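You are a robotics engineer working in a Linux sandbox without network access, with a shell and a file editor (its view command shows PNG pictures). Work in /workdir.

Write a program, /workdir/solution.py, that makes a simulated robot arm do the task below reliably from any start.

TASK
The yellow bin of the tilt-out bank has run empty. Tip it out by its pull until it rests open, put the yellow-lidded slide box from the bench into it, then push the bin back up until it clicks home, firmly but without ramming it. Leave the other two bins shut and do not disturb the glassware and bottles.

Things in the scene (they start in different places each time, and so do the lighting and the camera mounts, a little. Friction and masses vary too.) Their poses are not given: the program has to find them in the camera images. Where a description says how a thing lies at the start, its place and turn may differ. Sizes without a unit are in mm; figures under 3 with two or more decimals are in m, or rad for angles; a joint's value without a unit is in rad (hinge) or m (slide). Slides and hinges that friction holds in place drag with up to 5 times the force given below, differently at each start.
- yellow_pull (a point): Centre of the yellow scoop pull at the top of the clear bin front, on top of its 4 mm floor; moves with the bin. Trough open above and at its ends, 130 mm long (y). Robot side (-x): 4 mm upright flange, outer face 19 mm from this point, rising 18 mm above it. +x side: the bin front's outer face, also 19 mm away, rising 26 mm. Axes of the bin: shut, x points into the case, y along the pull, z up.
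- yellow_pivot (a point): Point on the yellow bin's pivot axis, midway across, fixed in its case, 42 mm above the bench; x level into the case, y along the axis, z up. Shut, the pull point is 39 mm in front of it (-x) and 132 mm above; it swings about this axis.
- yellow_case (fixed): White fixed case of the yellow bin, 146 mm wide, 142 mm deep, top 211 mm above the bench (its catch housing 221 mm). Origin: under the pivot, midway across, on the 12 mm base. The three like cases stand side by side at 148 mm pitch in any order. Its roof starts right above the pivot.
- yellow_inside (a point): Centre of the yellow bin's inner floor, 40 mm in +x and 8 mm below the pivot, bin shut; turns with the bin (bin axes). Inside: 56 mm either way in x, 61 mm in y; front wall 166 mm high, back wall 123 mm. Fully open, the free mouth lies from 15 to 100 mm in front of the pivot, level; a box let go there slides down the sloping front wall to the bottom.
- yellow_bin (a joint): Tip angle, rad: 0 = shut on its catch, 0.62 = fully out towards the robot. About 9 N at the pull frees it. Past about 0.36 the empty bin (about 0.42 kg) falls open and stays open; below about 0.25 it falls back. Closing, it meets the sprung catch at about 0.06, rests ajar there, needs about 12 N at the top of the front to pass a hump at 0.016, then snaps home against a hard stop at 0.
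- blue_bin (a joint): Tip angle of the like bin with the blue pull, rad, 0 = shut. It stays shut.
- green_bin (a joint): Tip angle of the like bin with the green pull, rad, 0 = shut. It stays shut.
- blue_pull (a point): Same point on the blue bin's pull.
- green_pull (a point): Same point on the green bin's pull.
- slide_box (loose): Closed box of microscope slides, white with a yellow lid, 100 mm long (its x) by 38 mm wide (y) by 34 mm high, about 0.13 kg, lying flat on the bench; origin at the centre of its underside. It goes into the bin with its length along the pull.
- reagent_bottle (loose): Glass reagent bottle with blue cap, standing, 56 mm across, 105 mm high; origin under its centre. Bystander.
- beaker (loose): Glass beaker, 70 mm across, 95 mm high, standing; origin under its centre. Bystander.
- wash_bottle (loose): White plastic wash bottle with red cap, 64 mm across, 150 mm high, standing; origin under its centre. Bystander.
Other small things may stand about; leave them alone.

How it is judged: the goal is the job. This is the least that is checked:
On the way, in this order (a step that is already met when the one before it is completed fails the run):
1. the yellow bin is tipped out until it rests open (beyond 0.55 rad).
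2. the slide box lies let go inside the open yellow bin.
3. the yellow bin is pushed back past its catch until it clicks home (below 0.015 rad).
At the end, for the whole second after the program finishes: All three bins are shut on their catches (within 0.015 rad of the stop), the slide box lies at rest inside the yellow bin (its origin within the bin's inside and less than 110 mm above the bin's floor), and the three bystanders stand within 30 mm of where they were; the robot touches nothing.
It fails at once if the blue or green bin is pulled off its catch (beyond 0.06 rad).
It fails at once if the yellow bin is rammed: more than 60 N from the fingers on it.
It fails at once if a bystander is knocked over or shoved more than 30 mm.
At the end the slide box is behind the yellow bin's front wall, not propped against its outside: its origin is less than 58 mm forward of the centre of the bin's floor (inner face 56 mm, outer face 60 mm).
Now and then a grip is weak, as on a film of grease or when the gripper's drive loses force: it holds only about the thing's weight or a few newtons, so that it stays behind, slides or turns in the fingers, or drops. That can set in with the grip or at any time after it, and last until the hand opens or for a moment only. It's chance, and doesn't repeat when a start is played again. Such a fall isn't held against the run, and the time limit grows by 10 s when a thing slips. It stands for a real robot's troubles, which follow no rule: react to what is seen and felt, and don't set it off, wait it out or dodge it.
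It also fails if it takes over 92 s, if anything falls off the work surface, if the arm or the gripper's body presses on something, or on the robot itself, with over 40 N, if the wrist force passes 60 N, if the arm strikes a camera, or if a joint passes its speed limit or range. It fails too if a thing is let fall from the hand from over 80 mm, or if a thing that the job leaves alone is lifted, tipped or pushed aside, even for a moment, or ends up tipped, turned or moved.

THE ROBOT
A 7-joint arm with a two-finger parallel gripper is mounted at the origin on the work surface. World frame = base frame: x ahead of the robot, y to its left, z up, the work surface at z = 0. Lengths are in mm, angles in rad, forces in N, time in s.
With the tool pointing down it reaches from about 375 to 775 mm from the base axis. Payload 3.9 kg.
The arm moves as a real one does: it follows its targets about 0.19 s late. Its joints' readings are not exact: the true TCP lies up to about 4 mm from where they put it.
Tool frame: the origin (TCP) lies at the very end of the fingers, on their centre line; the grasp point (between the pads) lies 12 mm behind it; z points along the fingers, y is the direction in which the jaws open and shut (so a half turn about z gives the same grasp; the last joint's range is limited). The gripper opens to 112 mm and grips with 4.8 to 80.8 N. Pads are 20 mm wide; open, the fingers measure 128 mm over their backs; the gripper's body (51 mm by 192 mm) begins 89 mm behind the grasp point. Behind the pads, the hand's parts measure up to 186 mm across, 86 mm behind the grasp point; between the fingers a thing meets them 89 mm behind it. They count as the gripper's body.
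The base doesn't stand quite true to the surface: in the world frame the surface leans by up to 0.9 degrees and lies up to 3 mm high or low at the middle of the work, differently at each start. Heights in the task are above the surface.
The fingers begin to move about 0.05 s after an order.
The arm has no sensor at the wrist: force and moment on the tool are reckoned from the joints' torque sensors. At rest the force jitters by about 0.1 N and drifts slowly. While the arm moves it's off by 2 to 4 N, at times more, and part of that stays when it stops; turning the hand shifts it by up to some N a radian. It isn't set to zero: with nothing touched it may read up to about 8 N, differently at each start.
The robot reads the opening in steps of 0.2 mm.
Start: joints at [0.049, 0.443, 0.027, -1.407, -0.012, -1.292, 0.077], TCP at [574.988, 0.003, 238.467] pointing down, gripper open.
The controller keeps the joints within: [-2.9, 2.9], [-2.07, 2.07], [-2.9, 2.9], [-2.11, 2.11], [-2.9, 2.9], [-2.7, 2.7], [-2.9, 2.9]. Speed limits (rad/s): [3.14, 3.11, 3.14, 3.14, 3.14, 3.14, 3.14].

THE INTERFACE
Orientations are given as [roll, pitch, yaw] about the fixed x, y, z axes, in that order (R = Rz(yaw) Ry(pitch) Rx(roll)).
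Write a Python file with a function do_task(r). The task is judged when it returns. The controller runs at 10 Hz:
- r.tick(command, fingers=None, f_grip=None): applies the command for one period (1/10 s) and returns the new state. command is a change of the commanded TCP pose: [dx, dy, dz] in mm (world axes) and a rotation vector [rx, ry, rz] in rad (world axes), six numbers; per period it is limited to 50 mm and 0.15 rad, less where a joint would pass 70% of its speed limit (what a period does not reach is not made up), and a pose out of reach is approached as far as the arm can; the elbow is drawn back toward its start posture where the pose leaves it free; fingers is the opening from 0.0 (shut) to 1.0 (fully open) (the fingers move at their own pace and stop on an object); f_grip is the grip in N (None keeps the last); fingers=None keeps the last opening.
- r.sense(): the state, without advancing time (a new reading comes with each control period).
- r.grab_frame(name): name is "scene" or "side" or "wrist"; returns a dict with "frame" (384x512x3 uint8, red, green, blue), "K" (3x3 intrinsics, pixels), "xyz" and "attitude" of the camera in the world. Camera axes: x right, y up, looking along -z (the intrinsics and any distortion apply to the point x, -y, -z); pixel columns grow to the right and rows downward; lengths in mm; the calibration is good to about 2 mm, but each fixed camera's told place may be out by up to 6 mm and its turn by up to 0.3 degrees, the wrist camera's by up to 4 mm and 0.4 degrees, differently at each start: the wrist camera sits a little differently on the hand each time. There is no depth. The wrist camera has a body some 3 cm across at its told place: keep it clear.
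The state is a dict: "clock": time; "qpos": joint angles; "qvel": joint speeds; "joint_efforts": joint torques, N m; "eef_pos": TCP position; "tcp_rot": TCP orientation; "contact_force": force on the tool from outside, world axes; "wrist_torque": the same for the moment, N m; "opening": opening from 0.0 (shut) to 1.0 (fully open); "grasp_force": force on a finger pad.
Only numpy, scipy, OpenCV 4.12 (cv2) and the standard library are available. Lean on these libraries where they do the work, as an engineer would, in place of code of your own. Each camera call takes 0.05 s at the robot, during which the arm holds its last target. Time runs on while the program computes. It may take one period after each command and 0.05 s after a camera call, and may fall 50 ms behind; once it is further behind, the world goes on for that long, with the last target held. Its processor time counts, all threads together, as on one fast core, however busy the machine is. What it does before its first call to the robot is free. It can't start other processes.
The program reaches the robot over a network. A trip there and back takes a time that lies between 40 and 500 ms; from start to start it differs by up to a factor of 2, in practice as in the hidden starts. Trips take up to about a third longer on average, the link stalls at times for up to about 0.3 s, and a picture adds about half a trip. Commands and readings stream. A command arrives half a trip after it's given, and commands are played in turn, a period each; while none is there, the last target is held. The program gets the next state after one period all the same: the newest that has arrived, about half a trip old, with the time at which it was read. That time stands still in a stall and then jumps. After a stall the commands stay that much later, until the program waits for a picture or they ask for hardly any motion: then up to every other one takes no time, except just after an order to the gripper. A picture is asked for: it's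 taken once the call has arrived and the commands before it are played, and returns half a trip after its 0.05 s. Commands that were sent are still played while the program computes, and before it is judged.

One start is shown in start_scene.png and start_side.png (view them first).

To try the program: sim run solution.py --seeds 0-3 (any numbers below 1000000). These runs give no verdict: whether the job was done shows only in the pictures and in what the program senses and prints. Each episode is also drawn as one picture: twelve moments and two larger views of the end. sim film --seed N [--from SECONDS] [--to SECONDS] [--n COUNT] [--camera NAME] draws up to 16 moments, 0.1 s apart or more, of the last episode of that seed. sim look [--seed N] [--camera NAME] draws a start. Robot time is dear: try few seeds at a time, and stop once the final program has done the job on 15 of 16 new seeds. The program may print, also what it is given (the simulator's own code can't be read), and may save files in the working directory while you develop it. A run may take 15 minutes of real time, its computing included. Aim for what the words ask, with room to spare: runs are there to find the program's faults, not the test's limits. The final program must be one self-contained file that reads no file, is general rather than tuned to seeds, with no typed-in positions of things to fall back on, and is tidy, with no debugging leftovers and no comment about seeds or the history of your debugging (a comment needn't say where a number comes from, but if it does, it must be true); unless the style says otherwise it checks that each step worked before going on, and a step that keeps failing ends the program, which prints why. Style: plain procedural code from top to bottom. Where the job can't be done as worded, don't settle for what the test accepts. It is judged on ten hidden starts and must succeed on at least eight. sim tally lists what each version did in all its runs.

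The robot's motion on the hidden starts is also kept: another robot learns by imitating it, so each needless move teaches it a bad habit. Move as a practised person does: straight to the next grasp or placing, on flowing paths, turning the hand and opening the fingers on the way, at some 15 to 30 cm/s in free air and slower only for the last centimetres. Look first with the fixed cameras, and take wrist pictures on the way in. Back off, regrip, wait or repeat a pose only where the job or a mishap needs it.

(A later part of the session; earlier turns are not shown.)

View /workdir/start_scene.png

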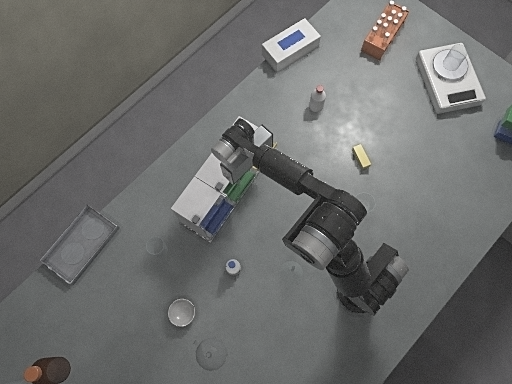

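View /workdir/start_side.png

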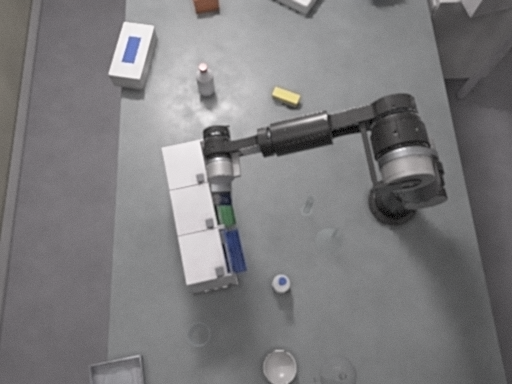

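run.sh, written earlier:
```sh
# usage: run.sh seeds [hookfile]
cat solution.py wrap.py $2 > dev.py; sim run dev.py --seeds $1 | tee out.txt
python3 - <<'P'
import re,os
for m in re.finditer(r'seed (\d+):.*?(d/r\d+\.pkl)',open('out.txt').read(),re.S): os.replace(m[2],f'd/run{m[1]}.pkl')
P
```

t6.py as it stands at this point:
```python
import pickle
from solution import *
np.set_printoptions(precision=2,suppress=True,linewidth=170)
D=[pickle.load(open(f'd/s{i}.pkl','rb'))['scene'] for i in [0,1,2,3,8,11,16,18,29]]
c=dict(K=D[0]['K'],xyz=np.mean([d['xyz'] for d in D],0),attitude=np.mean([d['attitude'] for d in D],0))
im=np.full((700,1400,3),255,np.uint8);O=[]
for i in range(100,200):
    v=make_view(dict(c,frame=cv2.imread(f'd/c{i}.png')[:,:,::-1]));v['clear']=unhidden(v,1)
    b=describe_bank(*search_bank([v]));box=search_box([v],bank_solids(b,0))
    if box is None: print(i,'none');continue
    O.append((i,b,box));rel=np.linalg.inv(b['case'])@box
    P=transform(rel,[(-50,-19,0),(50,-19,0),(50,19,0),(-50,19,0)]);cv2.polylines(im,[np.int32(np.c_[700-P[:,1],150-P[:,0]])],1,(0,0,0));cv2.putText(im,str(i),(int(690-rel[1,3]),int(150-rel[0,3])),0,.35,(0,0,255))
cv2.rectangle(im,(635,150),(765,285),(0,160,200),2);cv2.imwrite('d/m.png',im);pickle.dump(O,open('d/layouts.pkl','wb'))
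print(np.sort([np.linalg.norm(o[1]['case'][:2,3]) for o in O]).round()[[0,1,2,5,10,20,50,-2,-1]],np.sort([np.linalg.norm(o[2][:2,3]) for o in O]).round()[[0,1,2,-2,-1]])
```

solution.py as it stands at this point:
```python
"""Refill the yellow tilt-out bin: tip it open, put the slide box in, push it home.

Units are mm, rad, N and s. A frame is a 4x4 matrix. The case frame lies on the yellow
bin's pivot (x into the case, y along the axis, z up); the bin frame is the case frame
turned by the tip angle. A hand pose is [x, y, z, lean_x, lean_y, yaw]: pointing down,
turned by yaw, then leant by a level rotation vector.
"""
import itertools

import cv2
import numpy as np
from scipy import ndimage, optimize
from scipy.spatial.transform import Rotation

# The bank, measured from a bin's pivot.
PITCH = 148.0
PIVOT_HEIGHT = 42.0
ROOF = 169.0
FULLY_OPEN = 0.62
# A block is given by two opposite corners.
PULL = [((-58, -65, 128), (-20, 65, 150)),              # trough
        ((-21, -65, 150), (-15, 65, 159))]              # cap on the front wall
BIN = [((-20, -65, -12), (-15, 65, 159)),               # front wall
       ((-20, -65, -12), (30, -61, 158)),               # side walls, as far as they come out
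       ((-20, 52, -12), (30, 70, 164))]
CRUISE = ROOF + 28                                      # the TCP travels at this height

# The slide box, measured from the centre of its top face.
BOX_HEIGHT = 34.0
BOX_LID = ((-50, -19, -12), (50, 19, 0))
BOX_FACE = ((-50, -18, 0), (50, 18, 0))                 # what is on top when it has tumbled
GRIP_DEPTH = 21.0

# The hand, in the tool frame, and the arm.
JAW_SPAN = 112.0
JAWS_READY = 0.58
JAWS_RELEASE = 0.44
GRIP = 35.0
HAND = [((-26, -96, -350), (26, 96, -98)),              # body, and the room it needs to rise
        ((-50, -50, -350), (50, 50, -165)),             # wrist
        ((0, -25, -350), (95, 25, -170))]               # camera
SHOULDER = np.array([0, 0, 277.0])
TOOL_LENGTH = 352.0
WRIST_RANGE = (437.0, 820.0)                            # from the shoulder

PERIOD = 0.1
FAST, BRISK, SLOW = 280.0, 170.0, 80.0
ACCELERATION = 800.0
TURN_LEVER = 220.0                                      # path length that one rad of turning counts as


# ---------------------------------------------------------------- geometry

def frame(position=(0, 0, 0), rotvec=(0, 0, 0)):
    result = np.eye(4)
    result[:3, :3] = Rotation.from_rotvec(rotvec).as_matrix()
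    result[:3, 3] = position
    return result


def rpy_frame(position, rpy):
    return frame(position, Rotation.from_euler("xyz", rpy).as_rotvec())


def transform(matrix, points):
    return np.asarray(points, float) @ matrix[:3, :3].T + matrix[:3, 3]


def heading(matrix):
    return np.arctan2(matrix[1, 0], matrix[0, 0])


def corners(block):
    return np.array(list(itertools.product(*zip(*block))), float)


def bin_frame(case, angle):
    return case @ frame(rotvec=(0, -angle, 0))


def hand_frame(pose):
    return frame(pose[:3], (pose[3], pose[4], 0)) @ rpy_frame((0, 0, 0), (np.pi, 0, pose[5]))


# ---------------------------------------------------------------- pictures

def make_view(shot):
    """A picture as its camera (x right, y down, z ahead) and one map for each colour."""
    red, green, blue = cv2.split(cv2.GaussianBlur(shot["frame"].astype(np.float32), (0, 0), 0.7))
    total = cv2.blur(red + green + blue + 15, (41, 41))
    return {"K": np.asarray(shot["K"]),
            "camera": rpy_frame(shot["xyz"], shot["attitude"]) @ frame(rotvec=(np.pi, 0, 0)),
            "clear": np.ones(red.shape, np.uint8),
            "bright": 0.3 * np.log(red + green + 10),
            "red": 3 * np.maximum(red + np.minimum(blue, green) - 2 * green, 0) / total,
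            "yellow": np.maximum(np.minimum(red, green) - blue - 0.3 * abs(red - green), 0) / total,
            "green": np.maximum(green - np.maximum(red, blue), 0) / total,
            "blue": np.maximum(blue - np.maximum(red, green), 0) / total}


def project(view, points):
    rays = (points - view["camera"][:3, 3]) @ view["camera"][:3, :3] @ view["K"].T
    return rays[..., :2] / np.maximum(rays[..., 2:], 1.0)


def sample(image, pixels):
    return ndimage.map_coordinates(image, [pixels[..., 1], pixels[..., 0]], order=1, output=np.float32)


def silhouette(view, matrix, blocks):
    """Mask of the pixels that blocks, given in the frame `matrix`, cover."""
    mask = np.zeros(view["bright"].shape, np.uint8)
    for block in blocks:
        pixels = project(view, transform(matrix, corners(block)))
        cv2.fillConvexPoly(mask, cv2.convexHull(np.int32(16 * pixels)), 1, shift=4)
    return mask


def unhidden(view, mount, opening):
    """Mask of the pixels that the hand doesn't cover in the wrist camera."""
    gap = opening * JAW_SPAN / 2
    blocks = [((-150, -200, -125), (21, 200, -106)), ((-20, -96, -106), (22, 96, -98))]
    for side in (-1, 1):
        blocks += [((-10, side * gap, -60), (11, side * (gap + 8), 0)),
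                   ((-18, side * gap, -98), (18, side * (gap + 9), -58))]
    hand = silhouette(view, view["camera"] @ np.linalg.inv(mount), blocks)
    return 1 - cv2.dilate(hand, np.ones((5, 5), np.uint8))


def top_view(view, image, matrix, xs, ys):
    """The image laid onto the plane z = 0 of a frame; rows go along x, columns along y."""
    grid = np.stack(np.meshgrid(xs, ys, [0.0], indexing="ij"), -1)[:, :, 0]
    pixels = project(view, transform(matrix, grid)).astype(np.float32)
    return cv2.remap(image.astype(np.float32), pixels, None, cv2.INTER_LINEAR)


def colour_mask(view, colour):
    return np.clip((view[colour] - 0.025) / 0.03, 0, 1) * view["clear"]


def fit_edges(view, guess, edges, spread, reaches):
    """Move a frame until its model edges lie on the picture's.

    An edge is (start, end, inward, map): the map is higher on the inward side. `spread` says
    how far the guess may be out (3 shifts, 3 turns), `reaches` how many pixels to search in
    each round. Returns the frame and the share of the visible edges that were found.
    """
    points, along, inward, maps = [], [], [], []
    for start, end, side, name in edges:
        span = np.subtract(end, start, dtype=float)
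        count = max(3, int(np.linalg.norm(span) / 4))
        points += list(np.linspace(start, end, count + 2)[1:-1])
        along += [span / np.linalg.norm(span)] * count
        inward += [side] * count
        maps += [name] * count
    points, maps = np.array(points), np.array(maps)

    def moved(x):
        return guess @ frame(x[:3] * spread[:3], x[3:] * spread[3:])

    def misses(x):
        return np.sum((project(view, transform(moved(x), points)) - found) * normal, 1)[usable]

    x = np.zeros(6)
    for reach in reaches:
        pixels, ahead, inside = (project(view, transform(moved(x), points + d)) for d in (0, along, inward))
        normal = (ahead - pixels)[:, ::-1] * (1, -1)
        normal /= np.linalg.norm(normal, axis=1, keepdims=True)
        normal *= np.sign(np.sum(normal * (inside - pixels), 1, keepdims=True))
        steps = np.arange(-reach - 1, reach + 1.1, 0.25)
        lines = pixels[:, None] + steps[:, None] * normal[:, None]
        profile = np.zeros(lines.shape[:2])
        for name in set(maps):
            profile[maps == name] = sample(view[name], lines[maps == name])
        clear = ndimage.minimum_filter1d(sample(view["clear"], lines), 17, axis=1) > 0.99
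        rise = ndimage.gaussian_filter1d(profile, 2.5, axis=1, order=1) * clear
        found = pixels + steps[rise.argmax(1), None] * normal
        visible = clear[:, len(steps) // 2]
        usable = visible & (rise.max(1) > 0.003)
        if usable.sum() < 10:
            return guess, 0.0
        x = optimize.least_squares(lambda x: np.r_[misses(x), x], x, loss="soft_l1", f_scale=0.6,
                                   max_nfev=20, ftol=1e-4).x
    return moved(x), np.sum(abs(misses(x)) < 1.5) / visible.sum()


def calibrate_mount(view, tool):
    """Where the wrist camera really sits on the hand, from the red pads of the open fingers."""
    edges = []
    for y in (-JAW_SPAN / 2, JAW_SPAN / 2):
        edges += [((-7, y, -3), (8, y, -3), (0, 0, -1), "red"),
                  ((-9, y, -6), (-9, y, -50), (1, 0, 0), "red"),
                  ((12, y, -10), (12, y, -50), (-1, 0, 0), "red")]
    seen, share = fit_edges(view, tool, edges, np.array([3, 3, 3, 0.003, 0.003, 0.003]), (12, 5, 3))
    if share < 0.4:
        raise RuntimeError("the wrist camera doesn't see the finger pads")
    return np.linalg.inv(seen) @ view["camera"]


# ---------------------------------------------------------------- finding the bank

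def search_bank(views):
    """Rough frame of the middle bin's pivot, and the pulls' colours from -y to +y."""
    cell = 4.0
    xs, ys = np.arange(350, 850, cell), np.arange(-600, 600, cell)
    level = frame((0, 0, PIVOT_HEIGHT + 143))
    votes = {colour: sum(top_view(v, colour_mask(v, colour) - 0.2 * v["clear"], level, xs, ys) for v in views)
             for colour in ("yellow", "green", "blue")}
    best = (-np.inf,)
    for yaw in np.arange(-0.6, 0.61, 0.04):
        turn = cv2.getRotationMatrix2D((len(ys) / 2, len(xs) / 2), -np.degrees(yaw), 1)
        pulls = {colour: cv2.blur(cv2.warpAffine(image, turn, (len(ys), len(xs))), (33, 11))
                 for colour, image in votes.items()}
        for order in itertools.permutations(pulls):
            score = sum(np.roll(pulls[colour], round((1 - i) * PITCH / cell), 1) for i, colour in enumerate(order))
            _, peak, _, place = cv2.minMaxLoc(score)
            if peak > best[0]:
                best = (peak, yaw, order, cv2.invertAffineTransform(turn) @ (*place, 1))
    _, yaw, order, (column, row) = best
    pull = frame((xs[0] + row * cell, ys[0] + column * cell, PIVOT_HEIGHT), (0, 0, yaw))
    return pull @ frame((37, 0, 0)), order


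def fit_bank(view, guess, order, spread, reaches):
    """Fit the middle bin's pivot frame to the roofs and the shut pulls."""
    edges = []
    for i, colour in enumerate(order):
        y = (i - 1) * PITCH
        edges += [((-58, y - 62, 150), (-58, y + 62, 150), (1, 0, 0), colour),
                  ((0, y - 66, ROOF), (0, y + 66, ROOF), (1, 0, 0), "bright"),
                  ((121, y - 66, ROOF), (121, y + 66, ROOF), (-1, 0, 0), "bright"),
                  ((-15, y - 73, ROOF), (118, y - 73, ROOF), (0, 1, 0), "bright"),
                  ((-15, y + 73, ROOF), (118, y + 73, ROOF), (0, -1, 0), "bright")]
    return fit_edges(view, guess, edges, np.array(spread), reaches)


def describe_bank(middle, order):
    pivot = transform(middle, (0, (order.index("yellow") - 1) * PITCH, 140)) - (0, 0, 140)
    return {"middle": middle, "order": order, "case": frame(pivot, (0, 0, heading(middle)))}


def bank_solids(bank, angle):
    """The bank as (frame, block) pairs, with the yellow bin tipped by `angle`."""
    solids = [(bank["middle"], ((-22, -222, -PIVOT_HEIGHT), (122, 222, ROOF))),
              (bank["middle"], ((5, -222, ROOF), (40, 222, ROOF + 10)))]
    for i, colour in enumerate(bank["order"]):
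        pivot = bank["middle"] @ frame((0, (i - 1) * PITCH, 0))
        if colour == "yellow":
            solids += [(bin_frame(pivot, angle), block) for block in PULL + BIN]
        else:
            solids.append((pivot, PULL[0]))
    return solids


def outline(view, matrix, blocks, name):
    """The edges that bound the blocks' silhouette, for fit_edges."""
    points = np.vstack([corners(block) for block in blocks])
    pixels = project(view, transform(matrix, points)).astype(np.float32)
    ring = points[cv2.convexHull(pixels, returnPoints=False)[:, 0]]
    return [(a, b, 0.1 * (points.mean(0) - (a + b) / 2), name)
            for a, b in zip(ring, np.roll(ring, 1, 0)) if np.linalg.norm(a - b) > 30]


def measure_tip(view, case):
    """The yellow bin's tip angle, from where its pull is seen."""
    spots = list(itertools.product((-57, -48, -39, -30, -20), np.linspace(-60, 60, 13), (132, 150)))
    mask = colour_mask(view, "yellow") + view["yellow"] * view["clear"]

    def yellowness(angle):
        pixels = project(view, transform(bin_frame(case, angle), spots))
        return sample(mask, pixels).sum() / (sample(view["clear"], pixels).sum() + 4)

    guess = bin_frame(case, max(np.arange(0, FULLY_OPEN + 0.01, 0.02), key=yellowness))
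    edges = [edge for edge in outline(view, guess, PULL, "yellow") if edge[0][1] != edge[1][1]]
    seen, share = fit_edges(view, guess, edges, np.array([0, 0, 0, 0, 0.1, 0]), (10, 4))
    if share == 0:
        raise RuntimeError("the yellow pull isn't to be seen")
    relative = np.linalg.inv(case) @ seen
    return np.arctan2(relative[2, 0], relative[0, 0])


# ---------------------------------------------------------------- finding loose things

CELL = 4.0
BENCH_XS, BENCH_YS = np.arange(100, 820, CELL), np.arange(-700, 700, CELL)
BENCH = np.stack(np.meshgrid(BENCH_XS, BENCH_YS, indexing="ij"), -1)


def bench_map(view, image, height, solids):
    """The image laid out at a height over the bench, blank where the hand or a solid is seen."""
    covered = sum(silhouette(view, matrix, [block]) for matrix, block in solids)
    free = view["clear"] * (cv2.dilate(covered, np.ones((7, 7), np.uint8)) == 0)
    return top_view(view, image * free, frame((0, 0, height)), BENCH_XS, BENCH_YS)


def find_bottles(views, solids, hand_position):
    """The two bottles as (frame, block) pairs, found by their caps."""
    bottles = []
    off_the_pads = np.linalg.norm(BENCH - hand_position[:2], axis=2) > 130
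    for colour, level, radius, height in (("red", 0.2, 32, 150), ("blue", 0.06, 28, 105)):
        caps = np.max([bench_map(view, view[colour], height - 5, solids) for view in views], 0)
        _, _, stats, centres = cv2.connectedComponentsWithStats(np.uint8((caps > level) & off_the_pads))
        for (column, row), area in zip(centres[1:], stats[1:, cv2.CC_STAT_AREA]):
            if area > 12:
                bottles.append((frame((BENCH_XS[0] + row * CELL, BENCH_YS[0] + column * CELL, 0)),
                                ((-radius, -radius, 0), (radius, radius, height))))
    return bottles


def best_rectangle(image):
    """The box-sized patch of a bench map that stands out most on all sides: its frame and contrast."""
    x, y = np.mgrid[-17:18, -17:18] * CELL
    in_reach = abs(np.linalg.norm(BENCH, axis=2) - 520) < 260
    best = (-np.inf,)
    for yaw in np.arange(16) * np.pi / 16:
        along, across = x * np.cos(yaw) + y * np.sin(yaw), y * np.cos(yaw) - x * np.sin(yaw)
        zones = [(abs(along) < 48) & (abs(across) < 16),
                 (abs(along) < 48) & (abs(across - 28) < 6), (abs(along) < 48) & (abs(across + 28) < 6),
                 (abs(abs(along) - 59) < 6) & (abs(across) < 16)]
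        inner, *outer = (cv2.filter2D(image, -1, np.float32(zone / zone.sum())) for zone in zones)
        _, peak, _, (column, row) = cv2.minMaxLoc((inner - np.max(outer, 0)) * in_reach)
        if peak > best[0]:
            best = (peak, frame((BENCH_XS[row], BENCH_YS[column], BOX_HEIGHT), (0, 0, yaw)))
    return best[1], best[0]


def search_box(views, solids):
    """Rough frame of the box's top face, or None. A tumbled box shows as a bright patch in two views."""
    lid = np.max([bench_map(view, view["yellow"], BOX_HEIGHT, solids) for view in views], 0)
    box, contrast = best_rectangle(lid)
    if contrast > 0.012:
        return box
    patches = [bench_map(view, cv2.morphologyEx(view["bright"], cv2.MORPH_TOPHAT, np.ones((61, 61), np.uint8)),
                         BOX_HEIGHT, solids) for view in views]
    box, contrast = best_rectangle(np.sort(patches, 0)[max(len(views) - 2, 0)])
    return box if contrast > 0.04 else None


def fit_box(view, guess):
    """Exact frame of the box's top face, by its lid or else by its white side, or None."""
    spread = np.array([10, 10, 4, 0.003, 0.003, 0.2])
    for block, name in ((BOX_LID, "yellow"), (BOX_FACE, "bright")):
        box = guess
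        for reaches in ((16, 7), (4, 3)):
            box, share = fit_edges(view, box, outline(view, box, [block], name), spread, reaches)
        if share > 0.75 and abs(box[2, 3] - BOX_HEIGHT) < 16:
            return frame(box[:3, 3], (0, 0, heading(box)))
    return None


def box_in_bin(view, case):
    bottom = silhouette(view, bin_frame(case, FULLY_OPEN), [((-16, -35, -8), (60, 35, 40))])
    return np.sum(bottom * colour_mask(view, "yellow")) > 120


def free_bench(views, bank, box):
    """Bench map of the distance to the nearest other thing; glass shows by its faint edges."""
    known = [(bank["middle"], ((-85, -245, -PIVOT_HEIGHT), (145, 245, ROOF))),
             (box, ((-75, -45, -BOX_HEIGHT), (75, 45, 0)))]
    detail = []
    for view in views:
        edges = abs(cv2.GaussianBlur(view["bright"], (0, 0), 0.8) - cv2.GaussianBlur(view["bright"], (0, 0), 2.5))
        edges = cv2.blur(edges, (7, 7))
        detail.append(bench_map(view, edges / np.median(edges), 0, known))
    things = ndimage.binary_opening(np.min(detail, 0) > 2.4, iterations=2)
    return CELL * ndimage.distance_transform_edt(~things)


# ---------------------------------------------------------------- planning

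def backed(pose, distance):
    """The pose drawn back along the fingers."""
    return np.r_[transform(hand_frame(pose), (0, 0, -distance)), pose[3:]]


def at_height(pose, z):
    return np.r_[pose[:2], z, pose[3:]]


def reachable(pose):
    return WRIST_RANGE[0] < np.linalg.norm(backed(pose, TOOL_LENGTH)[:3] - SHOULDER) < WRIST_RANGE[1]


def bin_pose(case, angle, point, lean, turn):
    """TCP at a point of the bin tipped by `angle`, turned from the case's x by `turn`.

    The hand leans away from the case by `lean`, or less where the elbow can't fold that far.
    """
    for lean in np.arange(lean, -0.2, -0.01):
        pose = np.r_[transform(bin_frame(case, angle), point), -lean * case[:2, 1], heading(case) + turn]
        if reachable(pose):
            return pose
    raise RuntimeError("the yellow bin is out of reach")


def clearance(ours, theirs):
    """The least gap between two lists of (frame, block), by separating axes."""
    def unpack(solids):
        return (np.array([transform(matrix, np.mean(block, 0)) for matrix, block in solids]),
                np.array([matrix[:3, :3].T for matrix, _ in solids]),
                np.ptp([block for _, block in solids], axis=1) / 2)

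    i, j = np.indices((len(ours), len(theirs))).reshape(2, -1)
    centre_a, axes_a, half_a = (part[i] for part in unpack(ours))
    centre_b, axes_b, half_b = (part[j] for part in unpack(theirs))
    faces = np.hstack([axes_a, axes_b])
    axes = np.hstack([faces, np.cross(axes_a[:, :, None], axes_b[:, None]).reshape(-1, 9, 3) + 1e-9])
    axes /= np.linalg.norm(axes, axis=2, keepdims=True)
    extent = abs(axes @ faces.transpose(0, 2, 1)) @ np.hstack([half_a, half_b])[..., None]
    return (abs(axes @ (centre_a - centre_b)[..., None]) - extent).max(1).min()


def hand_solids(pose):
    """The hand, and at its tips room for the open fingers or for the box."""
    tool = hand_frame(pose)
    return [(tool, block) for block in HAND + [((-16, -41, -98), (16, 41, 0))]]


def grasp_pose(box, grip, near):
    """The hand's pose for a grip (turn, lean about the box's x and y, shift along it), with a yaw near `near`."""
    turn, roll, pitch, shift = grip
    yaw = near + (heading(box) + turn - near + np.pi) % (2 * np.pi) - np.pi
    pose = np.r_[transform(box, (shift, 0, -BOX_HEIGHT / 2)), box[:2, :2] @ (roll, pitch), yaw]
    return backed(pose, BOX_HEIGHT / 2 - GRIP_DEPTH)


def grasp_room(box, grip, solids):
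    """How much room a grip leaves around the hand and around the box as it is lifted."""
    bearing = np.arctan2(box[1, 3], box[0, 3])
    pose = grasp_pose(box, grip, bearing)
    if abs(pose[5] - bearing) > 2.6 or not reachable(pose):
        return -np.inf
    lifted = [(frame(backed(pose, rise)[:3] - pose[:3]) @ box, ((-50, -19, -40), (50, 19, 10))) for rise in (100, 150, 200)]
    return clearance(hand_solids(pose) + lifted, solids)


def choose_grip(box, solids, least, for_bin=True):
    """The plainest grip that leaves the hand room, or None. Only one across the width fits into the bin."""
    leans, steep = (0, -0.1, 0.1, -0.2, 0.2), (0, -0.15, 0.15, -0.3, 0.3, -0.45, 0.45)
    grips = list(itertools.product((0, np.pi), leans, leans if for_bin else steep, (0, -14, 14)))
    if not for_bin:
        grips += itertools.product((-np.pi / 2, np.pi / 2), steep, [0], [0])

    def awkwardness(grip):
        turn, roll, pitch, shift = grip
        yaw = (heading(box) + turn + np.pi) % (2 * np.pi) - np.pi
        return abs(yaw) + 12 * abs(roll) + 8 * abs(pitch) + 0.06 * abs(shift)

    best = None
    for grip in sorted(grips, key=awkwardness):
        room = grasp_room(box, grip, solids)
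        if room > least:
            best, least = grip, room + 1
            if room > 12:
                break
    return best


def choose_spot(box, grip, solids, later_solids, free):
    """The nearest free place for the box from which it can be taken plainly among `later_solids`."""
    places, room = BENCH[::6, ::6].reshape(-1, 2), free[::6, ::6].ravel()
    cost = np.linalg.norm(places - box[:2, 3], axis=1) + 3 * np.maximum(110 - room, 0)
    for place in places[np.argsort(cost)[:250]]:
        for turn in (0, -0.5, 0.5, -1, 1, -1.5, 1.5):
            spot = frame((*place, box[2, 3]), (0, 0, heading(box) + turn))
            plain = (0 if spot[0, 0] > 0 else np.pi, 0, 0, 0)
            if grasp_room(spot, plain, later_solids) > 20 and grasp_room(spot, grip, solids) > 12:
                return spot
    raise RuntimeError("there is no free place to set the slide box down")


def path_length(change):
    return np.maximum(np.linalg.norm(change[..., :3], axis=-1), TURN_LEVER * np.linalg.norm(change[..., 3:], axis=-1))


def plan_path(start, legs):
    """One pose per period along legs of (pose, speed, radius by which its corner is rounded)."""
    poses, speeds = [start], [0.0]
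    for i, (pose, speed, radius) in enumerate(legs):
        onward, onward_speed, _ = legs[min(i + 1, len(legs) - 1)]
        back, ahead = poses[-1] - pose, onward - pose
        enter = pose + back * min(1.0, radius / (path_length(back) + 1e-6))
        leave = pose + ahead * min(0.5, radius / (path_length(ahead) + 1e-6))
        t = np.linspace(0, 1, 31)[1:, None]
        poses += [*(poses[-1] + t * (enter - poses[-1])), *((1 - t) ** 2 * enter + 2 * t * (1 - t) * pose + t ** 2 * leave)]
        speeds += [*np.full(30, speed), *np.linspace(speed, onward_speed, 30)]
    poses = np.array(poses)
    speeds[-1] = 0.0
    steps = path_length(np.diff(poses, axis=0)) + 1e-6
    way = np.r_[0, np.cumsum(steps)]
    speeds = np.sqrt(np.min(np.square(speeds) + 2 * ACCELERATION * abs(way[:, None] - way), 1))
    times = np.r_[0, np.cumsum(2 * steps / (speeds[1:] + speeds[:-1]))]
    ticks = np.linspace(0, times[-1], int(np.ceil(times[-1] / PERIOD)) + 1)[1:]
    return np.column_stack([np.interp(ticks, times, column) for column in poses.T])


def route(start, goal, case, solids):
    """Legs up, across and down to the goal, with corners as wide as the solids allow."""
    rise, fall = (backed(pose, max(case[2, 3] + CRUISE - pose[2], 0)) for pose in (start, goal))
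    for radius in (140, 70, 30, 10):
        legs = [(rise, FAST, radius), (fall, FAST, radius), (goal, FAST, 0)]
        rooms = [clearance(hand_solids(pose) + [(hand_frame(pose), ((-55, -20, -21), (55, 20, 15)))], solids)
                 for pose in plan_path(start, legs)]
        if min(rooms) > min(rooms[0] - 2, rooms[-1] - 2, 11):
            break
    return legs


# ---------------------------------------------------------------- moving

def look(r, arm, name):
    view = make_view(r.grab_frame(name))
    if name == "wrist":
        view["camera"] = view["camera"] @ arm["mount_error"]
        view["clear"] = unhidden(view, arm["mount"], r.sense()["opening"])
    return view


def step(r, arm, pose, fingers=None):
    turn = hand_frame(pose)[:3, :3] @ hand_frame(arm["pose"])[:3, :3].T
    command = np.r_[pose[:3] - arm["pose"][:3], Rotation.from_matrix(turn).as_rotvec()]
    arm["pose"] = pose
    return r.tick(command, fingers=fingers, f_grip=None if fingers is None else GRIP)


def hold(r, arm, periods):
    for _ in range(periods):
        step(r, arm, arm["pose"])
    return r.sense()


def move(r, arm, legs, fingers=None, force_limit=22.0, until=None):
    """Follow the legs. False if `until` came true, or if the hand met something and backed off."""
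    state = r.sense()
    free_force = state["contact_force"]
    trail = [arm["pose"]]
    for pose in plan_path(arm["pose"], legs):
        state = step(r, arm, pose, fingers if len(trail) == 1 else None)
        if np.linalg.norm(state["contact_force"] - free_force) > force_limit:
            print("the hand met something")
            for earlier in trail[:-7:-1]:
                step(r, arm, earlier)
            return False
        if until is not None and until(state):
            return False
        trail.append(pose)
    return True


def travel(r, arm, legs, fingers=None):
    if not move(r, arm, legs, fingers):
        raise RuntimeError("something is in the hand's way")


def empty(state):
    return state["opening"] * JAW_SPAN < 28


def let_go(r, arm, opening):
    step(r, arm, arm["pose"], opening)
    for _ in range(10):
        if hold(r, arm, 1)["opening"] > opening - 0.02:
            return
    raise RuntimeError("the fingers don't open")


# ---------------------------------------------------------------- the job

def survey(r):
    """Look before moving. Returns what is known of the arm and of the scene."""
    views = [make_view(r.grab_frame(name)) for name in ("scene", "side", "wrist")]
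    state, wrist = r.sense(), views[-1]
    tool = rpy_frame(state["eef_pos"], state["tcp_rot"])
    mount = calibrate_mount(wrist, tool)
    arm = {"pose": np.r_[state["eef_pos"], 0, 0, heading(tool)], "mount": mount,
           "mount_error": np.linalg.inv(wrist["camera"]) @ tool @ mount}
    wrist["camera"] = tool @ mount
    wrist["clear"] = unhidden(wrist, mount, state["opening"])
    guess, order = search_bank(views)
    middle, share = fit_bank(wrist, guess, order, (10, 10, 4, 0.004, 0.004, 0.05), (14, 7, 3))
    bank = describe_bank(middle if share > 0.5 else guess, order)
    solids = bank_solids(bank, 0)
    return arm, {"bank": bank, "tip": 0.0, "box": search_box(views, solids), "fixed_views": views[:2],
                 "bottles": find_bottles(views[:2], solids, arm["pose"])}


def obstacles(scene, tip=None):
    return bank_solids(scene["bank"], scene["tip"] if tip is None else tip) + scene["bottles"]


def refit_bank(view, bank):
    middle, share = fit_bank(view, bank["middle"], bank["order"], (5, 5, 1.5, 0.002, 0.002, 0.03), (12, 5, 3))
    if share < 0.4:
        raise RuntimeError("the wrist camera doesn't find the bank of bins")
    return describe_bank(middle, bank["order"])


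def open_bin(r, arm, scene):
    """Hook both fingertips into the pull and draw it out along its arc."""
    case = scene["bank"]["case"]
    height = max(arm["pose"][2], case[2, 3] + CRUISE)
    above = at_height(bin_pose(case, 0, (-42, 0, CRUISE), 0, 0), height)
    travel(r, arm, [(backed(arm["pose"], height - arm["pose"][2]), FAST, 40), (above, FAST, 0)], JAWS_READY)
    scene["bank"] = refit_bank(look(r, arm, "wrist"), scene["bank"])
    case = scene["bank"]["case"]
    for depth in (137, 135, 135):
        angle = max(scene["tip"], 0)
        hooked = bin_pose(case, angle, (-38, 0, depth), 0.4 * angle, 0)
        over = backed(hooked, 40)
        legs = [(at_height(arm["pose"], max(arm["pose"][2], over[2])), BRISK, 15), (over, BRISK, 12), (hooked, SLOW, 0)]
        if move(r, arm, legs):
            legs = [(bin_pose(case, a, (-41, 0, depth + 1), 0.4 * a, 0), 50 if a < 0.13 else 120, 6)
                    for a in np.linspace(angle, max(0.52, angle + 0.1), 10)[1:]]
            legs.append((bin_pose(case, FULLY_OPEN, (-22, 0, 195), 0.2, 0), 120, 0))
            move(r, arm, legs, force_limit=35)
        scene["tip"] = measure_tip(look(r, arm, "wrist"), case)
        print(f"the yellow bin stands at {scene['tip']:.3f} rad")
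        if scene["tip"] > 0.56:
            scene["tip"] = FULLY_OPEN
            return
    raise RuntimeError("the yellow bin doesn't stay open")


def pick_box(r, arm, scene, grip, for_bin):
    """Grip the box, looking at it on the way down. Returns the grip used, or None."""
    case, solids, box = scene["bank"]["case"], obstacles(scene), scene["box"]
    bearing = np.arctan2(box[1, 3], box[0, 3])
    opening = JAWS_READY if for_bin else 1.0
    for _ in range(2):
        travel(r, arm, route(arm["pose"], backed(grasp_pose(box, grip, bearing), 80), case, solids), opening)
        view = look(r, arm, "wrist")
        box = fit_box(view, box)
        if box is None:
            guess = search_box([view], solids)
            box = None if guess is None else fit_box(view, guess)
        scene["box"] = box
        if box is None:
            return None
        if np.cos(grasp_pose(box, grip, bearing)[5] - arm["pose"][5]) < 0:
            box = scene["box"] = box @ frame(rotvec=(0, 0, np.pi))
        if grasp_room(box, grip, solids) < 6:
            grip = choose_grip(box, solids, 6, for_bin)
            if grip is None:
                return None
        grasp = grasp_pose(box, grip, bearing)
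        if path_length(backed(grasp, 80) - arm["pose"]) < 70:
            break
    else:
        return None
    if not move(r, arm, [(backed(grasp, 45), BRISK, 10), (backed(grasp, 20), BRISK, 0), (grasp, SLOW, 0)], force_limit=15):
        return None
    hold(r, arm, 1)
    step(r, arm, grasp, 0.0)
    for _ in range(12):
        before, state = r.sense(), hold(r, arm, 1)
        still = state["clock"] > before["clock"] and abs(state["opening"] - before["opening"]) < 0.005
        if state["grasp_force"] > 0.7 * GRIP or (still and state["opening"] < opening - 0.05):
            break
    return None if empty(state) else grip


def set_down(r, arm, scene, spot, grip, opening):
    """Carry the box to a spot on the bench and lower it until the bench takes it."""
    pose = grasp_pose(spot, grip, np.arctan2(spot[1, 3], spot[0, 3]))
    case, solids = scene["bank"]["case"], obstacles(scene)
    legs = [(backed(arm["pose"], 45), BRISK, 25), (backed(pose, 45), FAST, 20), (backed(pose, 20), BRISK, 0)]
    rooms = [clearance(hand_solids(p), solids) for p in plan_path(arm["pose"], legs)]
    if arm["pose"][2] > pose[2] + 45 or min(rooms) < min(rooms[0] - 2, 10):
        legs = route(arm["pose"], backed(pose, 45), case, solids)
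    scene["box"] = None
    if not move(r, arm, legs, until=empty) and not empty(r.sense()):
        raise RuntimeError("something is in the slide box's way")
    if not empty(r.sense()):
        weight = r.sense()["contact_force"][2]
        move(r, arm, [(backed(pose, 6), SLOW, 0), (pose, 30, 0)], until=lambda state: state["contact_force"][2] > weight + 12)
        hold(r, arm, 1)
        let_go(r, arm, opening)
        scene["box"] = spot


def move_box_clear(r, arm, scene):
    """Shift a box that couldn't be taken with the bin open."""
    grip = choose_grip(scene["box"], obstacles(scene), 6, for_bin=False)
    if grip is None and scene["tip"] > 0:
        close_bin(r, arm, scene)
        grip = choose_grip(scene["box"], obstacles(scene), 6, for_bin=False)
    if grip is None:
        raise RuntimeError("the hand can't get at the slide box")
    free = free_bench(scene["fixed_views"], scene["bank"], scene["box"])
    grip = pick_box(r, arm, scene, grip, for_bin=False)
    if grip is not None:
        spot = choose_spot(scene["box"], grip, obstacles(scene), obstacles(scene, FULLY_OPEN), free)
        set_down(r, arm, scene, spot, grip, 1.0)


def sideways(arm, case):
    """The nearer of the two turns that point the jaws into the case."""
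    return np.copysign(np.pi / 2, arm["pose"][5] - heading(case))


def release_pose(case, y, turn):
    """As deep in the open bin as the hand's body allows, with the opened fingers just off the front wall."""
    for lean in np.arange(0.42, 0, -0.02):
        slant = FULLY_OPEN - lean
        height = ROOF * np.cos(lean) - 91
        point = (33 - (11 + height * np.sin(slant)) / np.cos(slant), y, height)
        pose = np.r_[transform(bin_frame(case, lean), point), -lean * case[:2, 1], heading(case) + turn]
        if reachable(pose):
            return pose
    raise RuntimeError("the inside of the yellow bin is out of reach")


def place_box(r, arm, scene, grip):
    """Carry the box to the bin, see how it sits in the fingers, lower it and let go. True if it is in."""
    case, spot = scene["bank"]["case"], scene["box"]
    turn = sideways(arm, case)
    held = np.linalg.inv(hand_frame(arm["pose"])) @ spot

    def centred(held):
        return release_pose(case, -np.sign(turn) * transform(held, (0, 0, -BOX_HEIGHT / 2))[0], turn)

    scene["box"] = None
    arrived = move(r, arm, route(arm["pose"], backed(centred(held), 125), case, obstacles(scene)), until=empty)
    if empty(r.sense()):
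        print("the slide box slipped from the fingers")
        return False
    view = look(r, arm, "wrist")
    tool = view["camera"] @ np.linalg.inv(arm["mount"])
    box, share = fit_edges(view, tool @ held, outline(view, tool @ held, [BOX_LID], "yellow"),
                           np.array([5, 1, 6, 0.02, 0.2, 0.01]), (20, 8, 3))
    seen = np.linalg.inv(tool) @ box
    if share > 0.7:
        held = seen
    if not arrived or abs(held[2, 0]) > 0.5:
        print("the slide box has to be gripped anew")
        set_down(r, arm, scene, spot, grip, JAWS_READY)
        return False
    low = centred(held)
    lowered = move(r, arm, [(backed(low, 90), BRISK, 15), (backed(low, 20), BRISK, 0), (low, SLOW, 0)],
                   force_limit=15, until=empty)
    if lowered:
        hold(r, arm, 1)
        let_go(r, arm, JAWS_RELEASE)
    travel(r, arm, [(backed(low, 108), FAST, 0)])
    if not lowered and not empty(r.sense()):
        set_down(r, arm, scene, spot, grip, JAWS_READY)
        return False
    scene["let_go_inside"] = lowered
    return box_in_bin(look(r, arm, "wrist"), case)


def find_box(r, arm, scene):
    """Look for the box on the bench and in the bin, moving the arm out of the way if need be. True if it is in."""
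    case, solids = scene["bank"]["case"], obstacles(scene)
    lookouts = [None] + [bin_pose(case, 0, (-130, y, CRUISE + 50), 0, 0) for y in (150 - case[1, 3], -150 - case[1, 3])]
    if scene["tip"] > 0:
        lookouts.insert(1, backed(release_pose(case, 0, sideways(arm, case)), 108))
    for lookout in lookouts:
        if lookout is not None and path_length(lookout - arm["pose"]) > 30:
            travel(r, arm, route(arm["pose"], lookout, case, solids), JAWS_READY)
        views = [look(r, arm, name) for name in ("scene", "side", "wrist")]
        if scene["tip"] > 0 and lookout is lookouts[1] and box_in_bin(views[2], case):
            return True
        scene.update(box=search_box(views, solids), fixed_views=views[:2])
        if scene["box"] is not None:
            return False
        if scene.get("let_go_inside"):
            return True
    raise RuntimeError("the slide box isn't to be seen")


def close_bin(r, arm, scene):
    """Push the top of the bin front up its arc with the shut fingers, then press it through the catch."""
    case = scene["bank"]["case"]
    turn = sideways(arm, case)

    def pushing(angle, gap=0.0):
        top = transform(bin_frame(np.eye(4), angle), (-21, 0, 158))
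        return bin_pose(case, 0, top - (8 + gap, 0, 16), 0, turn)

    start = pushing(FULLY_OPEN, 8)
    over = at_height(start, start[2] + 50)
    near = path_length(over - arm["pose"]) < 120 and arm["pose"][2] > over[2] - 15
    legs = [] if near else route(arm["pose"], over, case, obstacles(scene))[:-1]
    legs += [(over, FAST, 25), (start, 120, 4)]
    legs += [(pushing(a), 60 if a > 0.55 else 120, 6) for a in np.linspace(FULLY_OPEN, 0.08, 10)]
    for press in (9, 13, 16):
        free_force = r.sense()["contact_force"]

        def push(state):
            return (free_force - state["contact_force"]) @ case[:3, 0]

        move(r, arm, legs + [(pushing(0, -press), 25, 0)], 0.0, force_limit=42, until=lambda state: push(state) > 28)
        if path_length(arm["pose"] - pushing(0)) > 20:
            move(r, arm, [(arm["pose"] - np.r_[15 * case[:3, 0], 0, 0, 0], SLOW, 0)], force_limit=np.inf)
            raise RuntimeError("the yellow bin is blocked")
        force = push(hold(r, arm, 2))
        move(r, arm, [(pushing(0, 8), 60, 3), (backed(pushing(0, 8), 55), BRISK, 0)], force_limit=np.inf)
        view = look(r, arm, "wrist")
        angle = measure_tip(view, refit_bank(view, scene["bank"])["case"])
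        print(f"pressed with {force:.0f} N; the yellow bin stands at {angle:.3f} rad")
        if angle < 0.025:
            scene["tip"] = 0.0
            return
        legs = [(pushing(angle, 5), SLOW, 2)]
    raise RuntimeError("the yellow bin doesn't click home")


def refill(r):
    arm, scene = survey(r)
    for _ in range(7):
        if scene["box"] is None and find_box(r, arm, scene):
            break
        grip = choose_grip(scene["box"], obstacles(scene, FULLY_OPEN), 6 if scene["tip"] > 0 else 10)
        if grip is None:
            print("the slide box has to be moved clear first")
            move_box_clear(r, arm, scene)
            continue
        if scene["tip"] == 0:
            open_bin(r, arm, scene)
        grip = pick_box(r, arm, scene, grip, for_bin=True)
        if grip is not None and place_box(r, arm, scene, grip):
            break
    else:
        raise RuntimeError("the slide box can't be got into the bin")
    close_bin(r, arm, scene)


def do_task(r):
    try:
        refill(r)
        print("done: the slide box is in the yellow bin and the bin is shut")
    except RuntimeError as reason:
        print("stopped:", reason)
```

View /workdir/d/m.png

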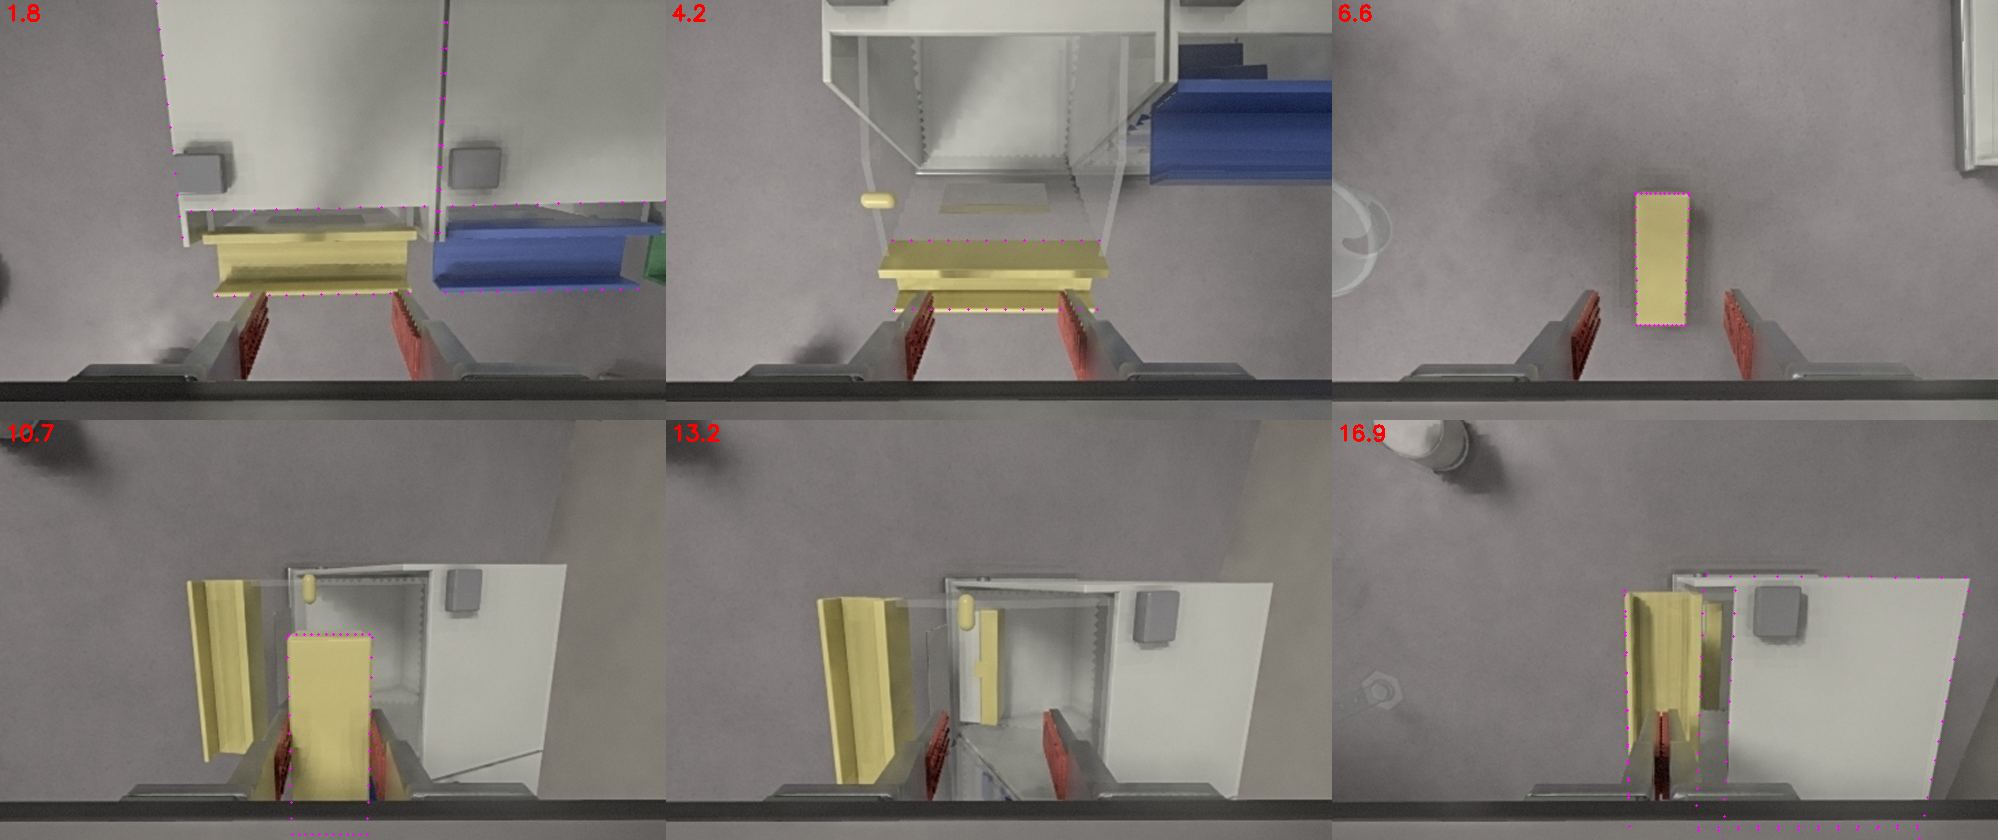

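```bash
cd /workdir; python3 - <<'E'
s=open('solution.py').read()
s=s.replace("((-21, -65, 150), (-15, 65, 159))]              # cap on the front wall","((-21, -65, 128), (-15, 65, 159))]              # its band along the top of the front wall")
s=s.replace("for depth in (137, 135, 135)","for depth in (138, 136, 135)").replace("(-41, 0, depth + 1)","(-41, 0, depth + 2)")
open('solution.py','w').write(s)
E
cat > t7.py <<'E'
import pickle,time,solution as S
from solution import *
L=pickle.load(open('d/run1.pkl','rb'));b=describe_bank(L['f'][2][4],('green','blue','yellow'))
err=np.linalg.inv(make_view(L['p'][3][1])['camera'])@L['f'][2][2];mount=np.linalg.inv(L['f'][0][4])@L['f'][0][2]
for z in (124,128,132,134,136):
  S.PULL[1]=((-21,-65,z),(-15,65,159));o=[]
  for i in (3,4,6,7,8):
    v=make_view(L['p'][i][1]);v['camera']=v['camera']@err;v['clear']=unhidden(v,mount,L['p'][i][2]['opening']);o.append(round(float(measure_tip(v,b['case'])),3))
  print(z,o)
for i,b,box in pickle.load(open('d/layouts.pkl','rb')):
    t=time.process_time();so=bank_solids(b,.62);g=choose_grip(box,so,10);rel=np.linalg.inv(b['case'])@box;m=''
    if g is None:
        g=choose_grip(box,bank_solids(b,0),6,False);m='MOVE'
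        if g is not None:
            sp=choose_spot(box,g,bank_solids(b,0),so,np.full(BENCH.shape[:2],200));m+=' %s %.1f'%(sp[:2,3]-box[:2,3],heading(np.linalg.inv(box)@sp))
    try:
        bin_pose(b['case'],.52,(-41,0,140),.2,0);bin_pose(b['case'],0,(-125,0,100),0,0);release_pose(b['case'],0,1.57)
    except RuntimeError as e: print(i,e)
    if m or any(g[1:]): print(i,rel[:2,3].round(),'%.1f r%d'%(heading(rel),np.linalg.norm(box[:2,3])),g and np.round(g,2),m,'%.1fs'%(time.process_time()-t))
E
python3 t7.py
```

```text
124 [0.053, 0.658, 0.621, 0.617, -0.004]
128 [0.041, 0.632, 0.617, 0.615, -0.004]
132 [0.034, 0.61, 0.612, 0.609, -0.004]
134 [0.031, 0.599, 0.61, 0.607, -0.004]
136 [0.028, 0.592, 0.608, 0.606, -0.004]
105 [-195.   84.] 0.8 r454 [0 0 0 0] MOVE [-24.   0.] -0.5 0.0s
108 [-410.  199.] 2.4 r424 [3.14 0.1  0.   0.  ]  0.0s
110 [-347. -448.] 0.2 r414 [0.  0.  0.1 0. ]  0.0s
114 [-359.  198.] 1.7 r424 [3.14 0.   0.1  0.  ]  0.0s
122 [-166. -215.] 2.9 r491 [3.14 0.   0.1  0.  ]  0.0s
130 [-281.  514.] 0.2 r426 [0.  0.  0.1 0. ]  0.0s
135 [-76. 315.] 0.2 r585 [ 0.  -0.1  0.   0. ]  0.0s
139 [-188.   25.] 0.8 r492 [0 0 0 0] MOVE [-40.  -8.] -0.5 0.1s
149 [-105.   90.] 1.6 r486 [ 3.14  0.    0.15 14.  ] MOVE [-56.  60.] 0.0 0.2s
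154 [-163.  279.] 2.9 r486 [3.14 0.   0.1  0.  ]  0.0s
161 [-130. -330.] 0.1 r483 [  0.    0.2  -0.2 -14. ]  0.0s
169 [-129.   76.] 1.1 r556 [1.57 0.   0.   0.  ] MOVE [-68.  24.] -1.0 0.2s
182 [-108.  -49.] 1.8 r534 [-1.57 -0.3   0.    0.  ] MOVE [-48. -92.] 0.0 0.3s
190 [-280. -315.] 0.8 r408 [0.  0.1 0.  0. ]  0.0s
193 [-303. -490.] 0.2 r388 [0.  0.  0.2 0. ]  0.0s
194 [-159.  115.] 0.8 r525 [0 0 0 0] MOVE [ 0. 32.] 0.5 0.1s
199 [-195.  134.] 1.1 r560 [0.  0.  0.1 0. ]  0.0s
```

```bash
cd /workdir; python3 - <<'E'
s=open('solution.py').read()
s=s.replace('''    guess = bin_frame(case, max(np.arange(0, FULLY_OPEN + 0.01, 0.02), key=yellowness))
    edges = [edge for edge in outline(view, guess, PULL, "yellow") if edge[0][1] != edge[1][1]]
''','''    angle = max(np.arange(0, FULLY_OPEN + 0.01, 0.02), key=yellowness)
    guess = bin_frame(case, angle)
    edges = [edge for edge in outline(view, guess, PULL, "yellow") if edge[0][1] != edge[1][1]]
    if angle < 0.3:                                     # the roof may hide the rear edge
        edges = [min(edges, key=lambda edge: edge[0][0])]
''')
open('solution.py','w').write(s)
E
bash run.sh 11,29,182,169; sim tally | tail -2
```

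```text
seed 11: ran (30.89 s, 0.75 s of it while the program computed)
  peaks (forces smoothed over 0.04 s; joint_speed as a share of its limit): {'wrist_N': 29.06, 'joint_speed': 0.46}
  printed:
    the slide box has to be moved clear first
    the yellow bin stands at 0.635 rad
    pressed with 20 N; the yellow bin stands at 0.000 rad
    done: the slide box is in the yellow bin and the bin is shut
    d/r116174.pkl calibrate:1.00 fit_bank:0.96 fit_box:0.15 fit_box:0.15 fit_box:0.26 fit_box:0.26 fit_box:1.00 fit_box:1.00 fit_box:1.00 fit_box:1.00 fit_bank:0.97 measure_t:1.00 fit_box:1.00 fit_box:1.00 place_box:0.87 fit_bank:0.95 measure_t:0.90
seed 29: stopped at 6.87 s: the force at the wrist passed 60 N (6.87 s, 0.28 s of it while the program computed)
  peaks (forces smoothed over 0.04 s; joint_speed as a share of its limit): {'wrist_N': 64.17, 'joint_speed': 0.18}
  printed:
    the yellow bin stands at 0.472 rad
    the hand met something
    the yellow bin stands at 0.456 rad
    d/r159588.pkl calibrate:1.00 fit_bank:0.78 fit_bank:0.96 measure_t:1.00 measure_t:0.82
seed 182: ran (8.08 s, 0.59 s of it while the program computed)
  peaks (forces smoothed over 0.04 s; joint_speed as a share of its limit): {'wrist_N': 47.94, 'joint_speed': 0.28}
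  printed:
    the slide box has to be moved clear first
    the hand met something
    stopped: something is in the slide box's way
    d/r148038.pkl calibrate:1.00 fit_bank:0.96 fit_box:0.97 fit_box:0.97
seed 169: stopped at 12.27 s: the force at the wrist passed 60 N (12.27 s, 0.53 s of it while the program computed)
  peaks (forces smoothed over 0.04 s; joint_speed as a share of its limit): {'wrist_N': 60.44, 'joint_speed': 0.33}
  printed:
    the slide box has to be moved clear first
    the hand met something
    d/r166152.pkl calibrate:1.00 fit_bank:0.91 fit_box:1.00 fit_box:1.00 fit_bank:0.81
seed 11 drawn, picture: /workdir/pics/film_15_11.png
seed 29 drawn, picture: /workdir/pics/film_15_29.png
seed 169 drawn, picture: /workdir/pics/film_15_169.png
seed 182 drawn, picture: /workdir/pics/film_15_182.png
4 run
version 4, dev.py: 4 runs, on seeds 11,29,169,182; peak wrist force 64 N, highest fall 11 mm, largest shift of a thing to be left alone 0 mm
The program as it stands hasn't run.
```

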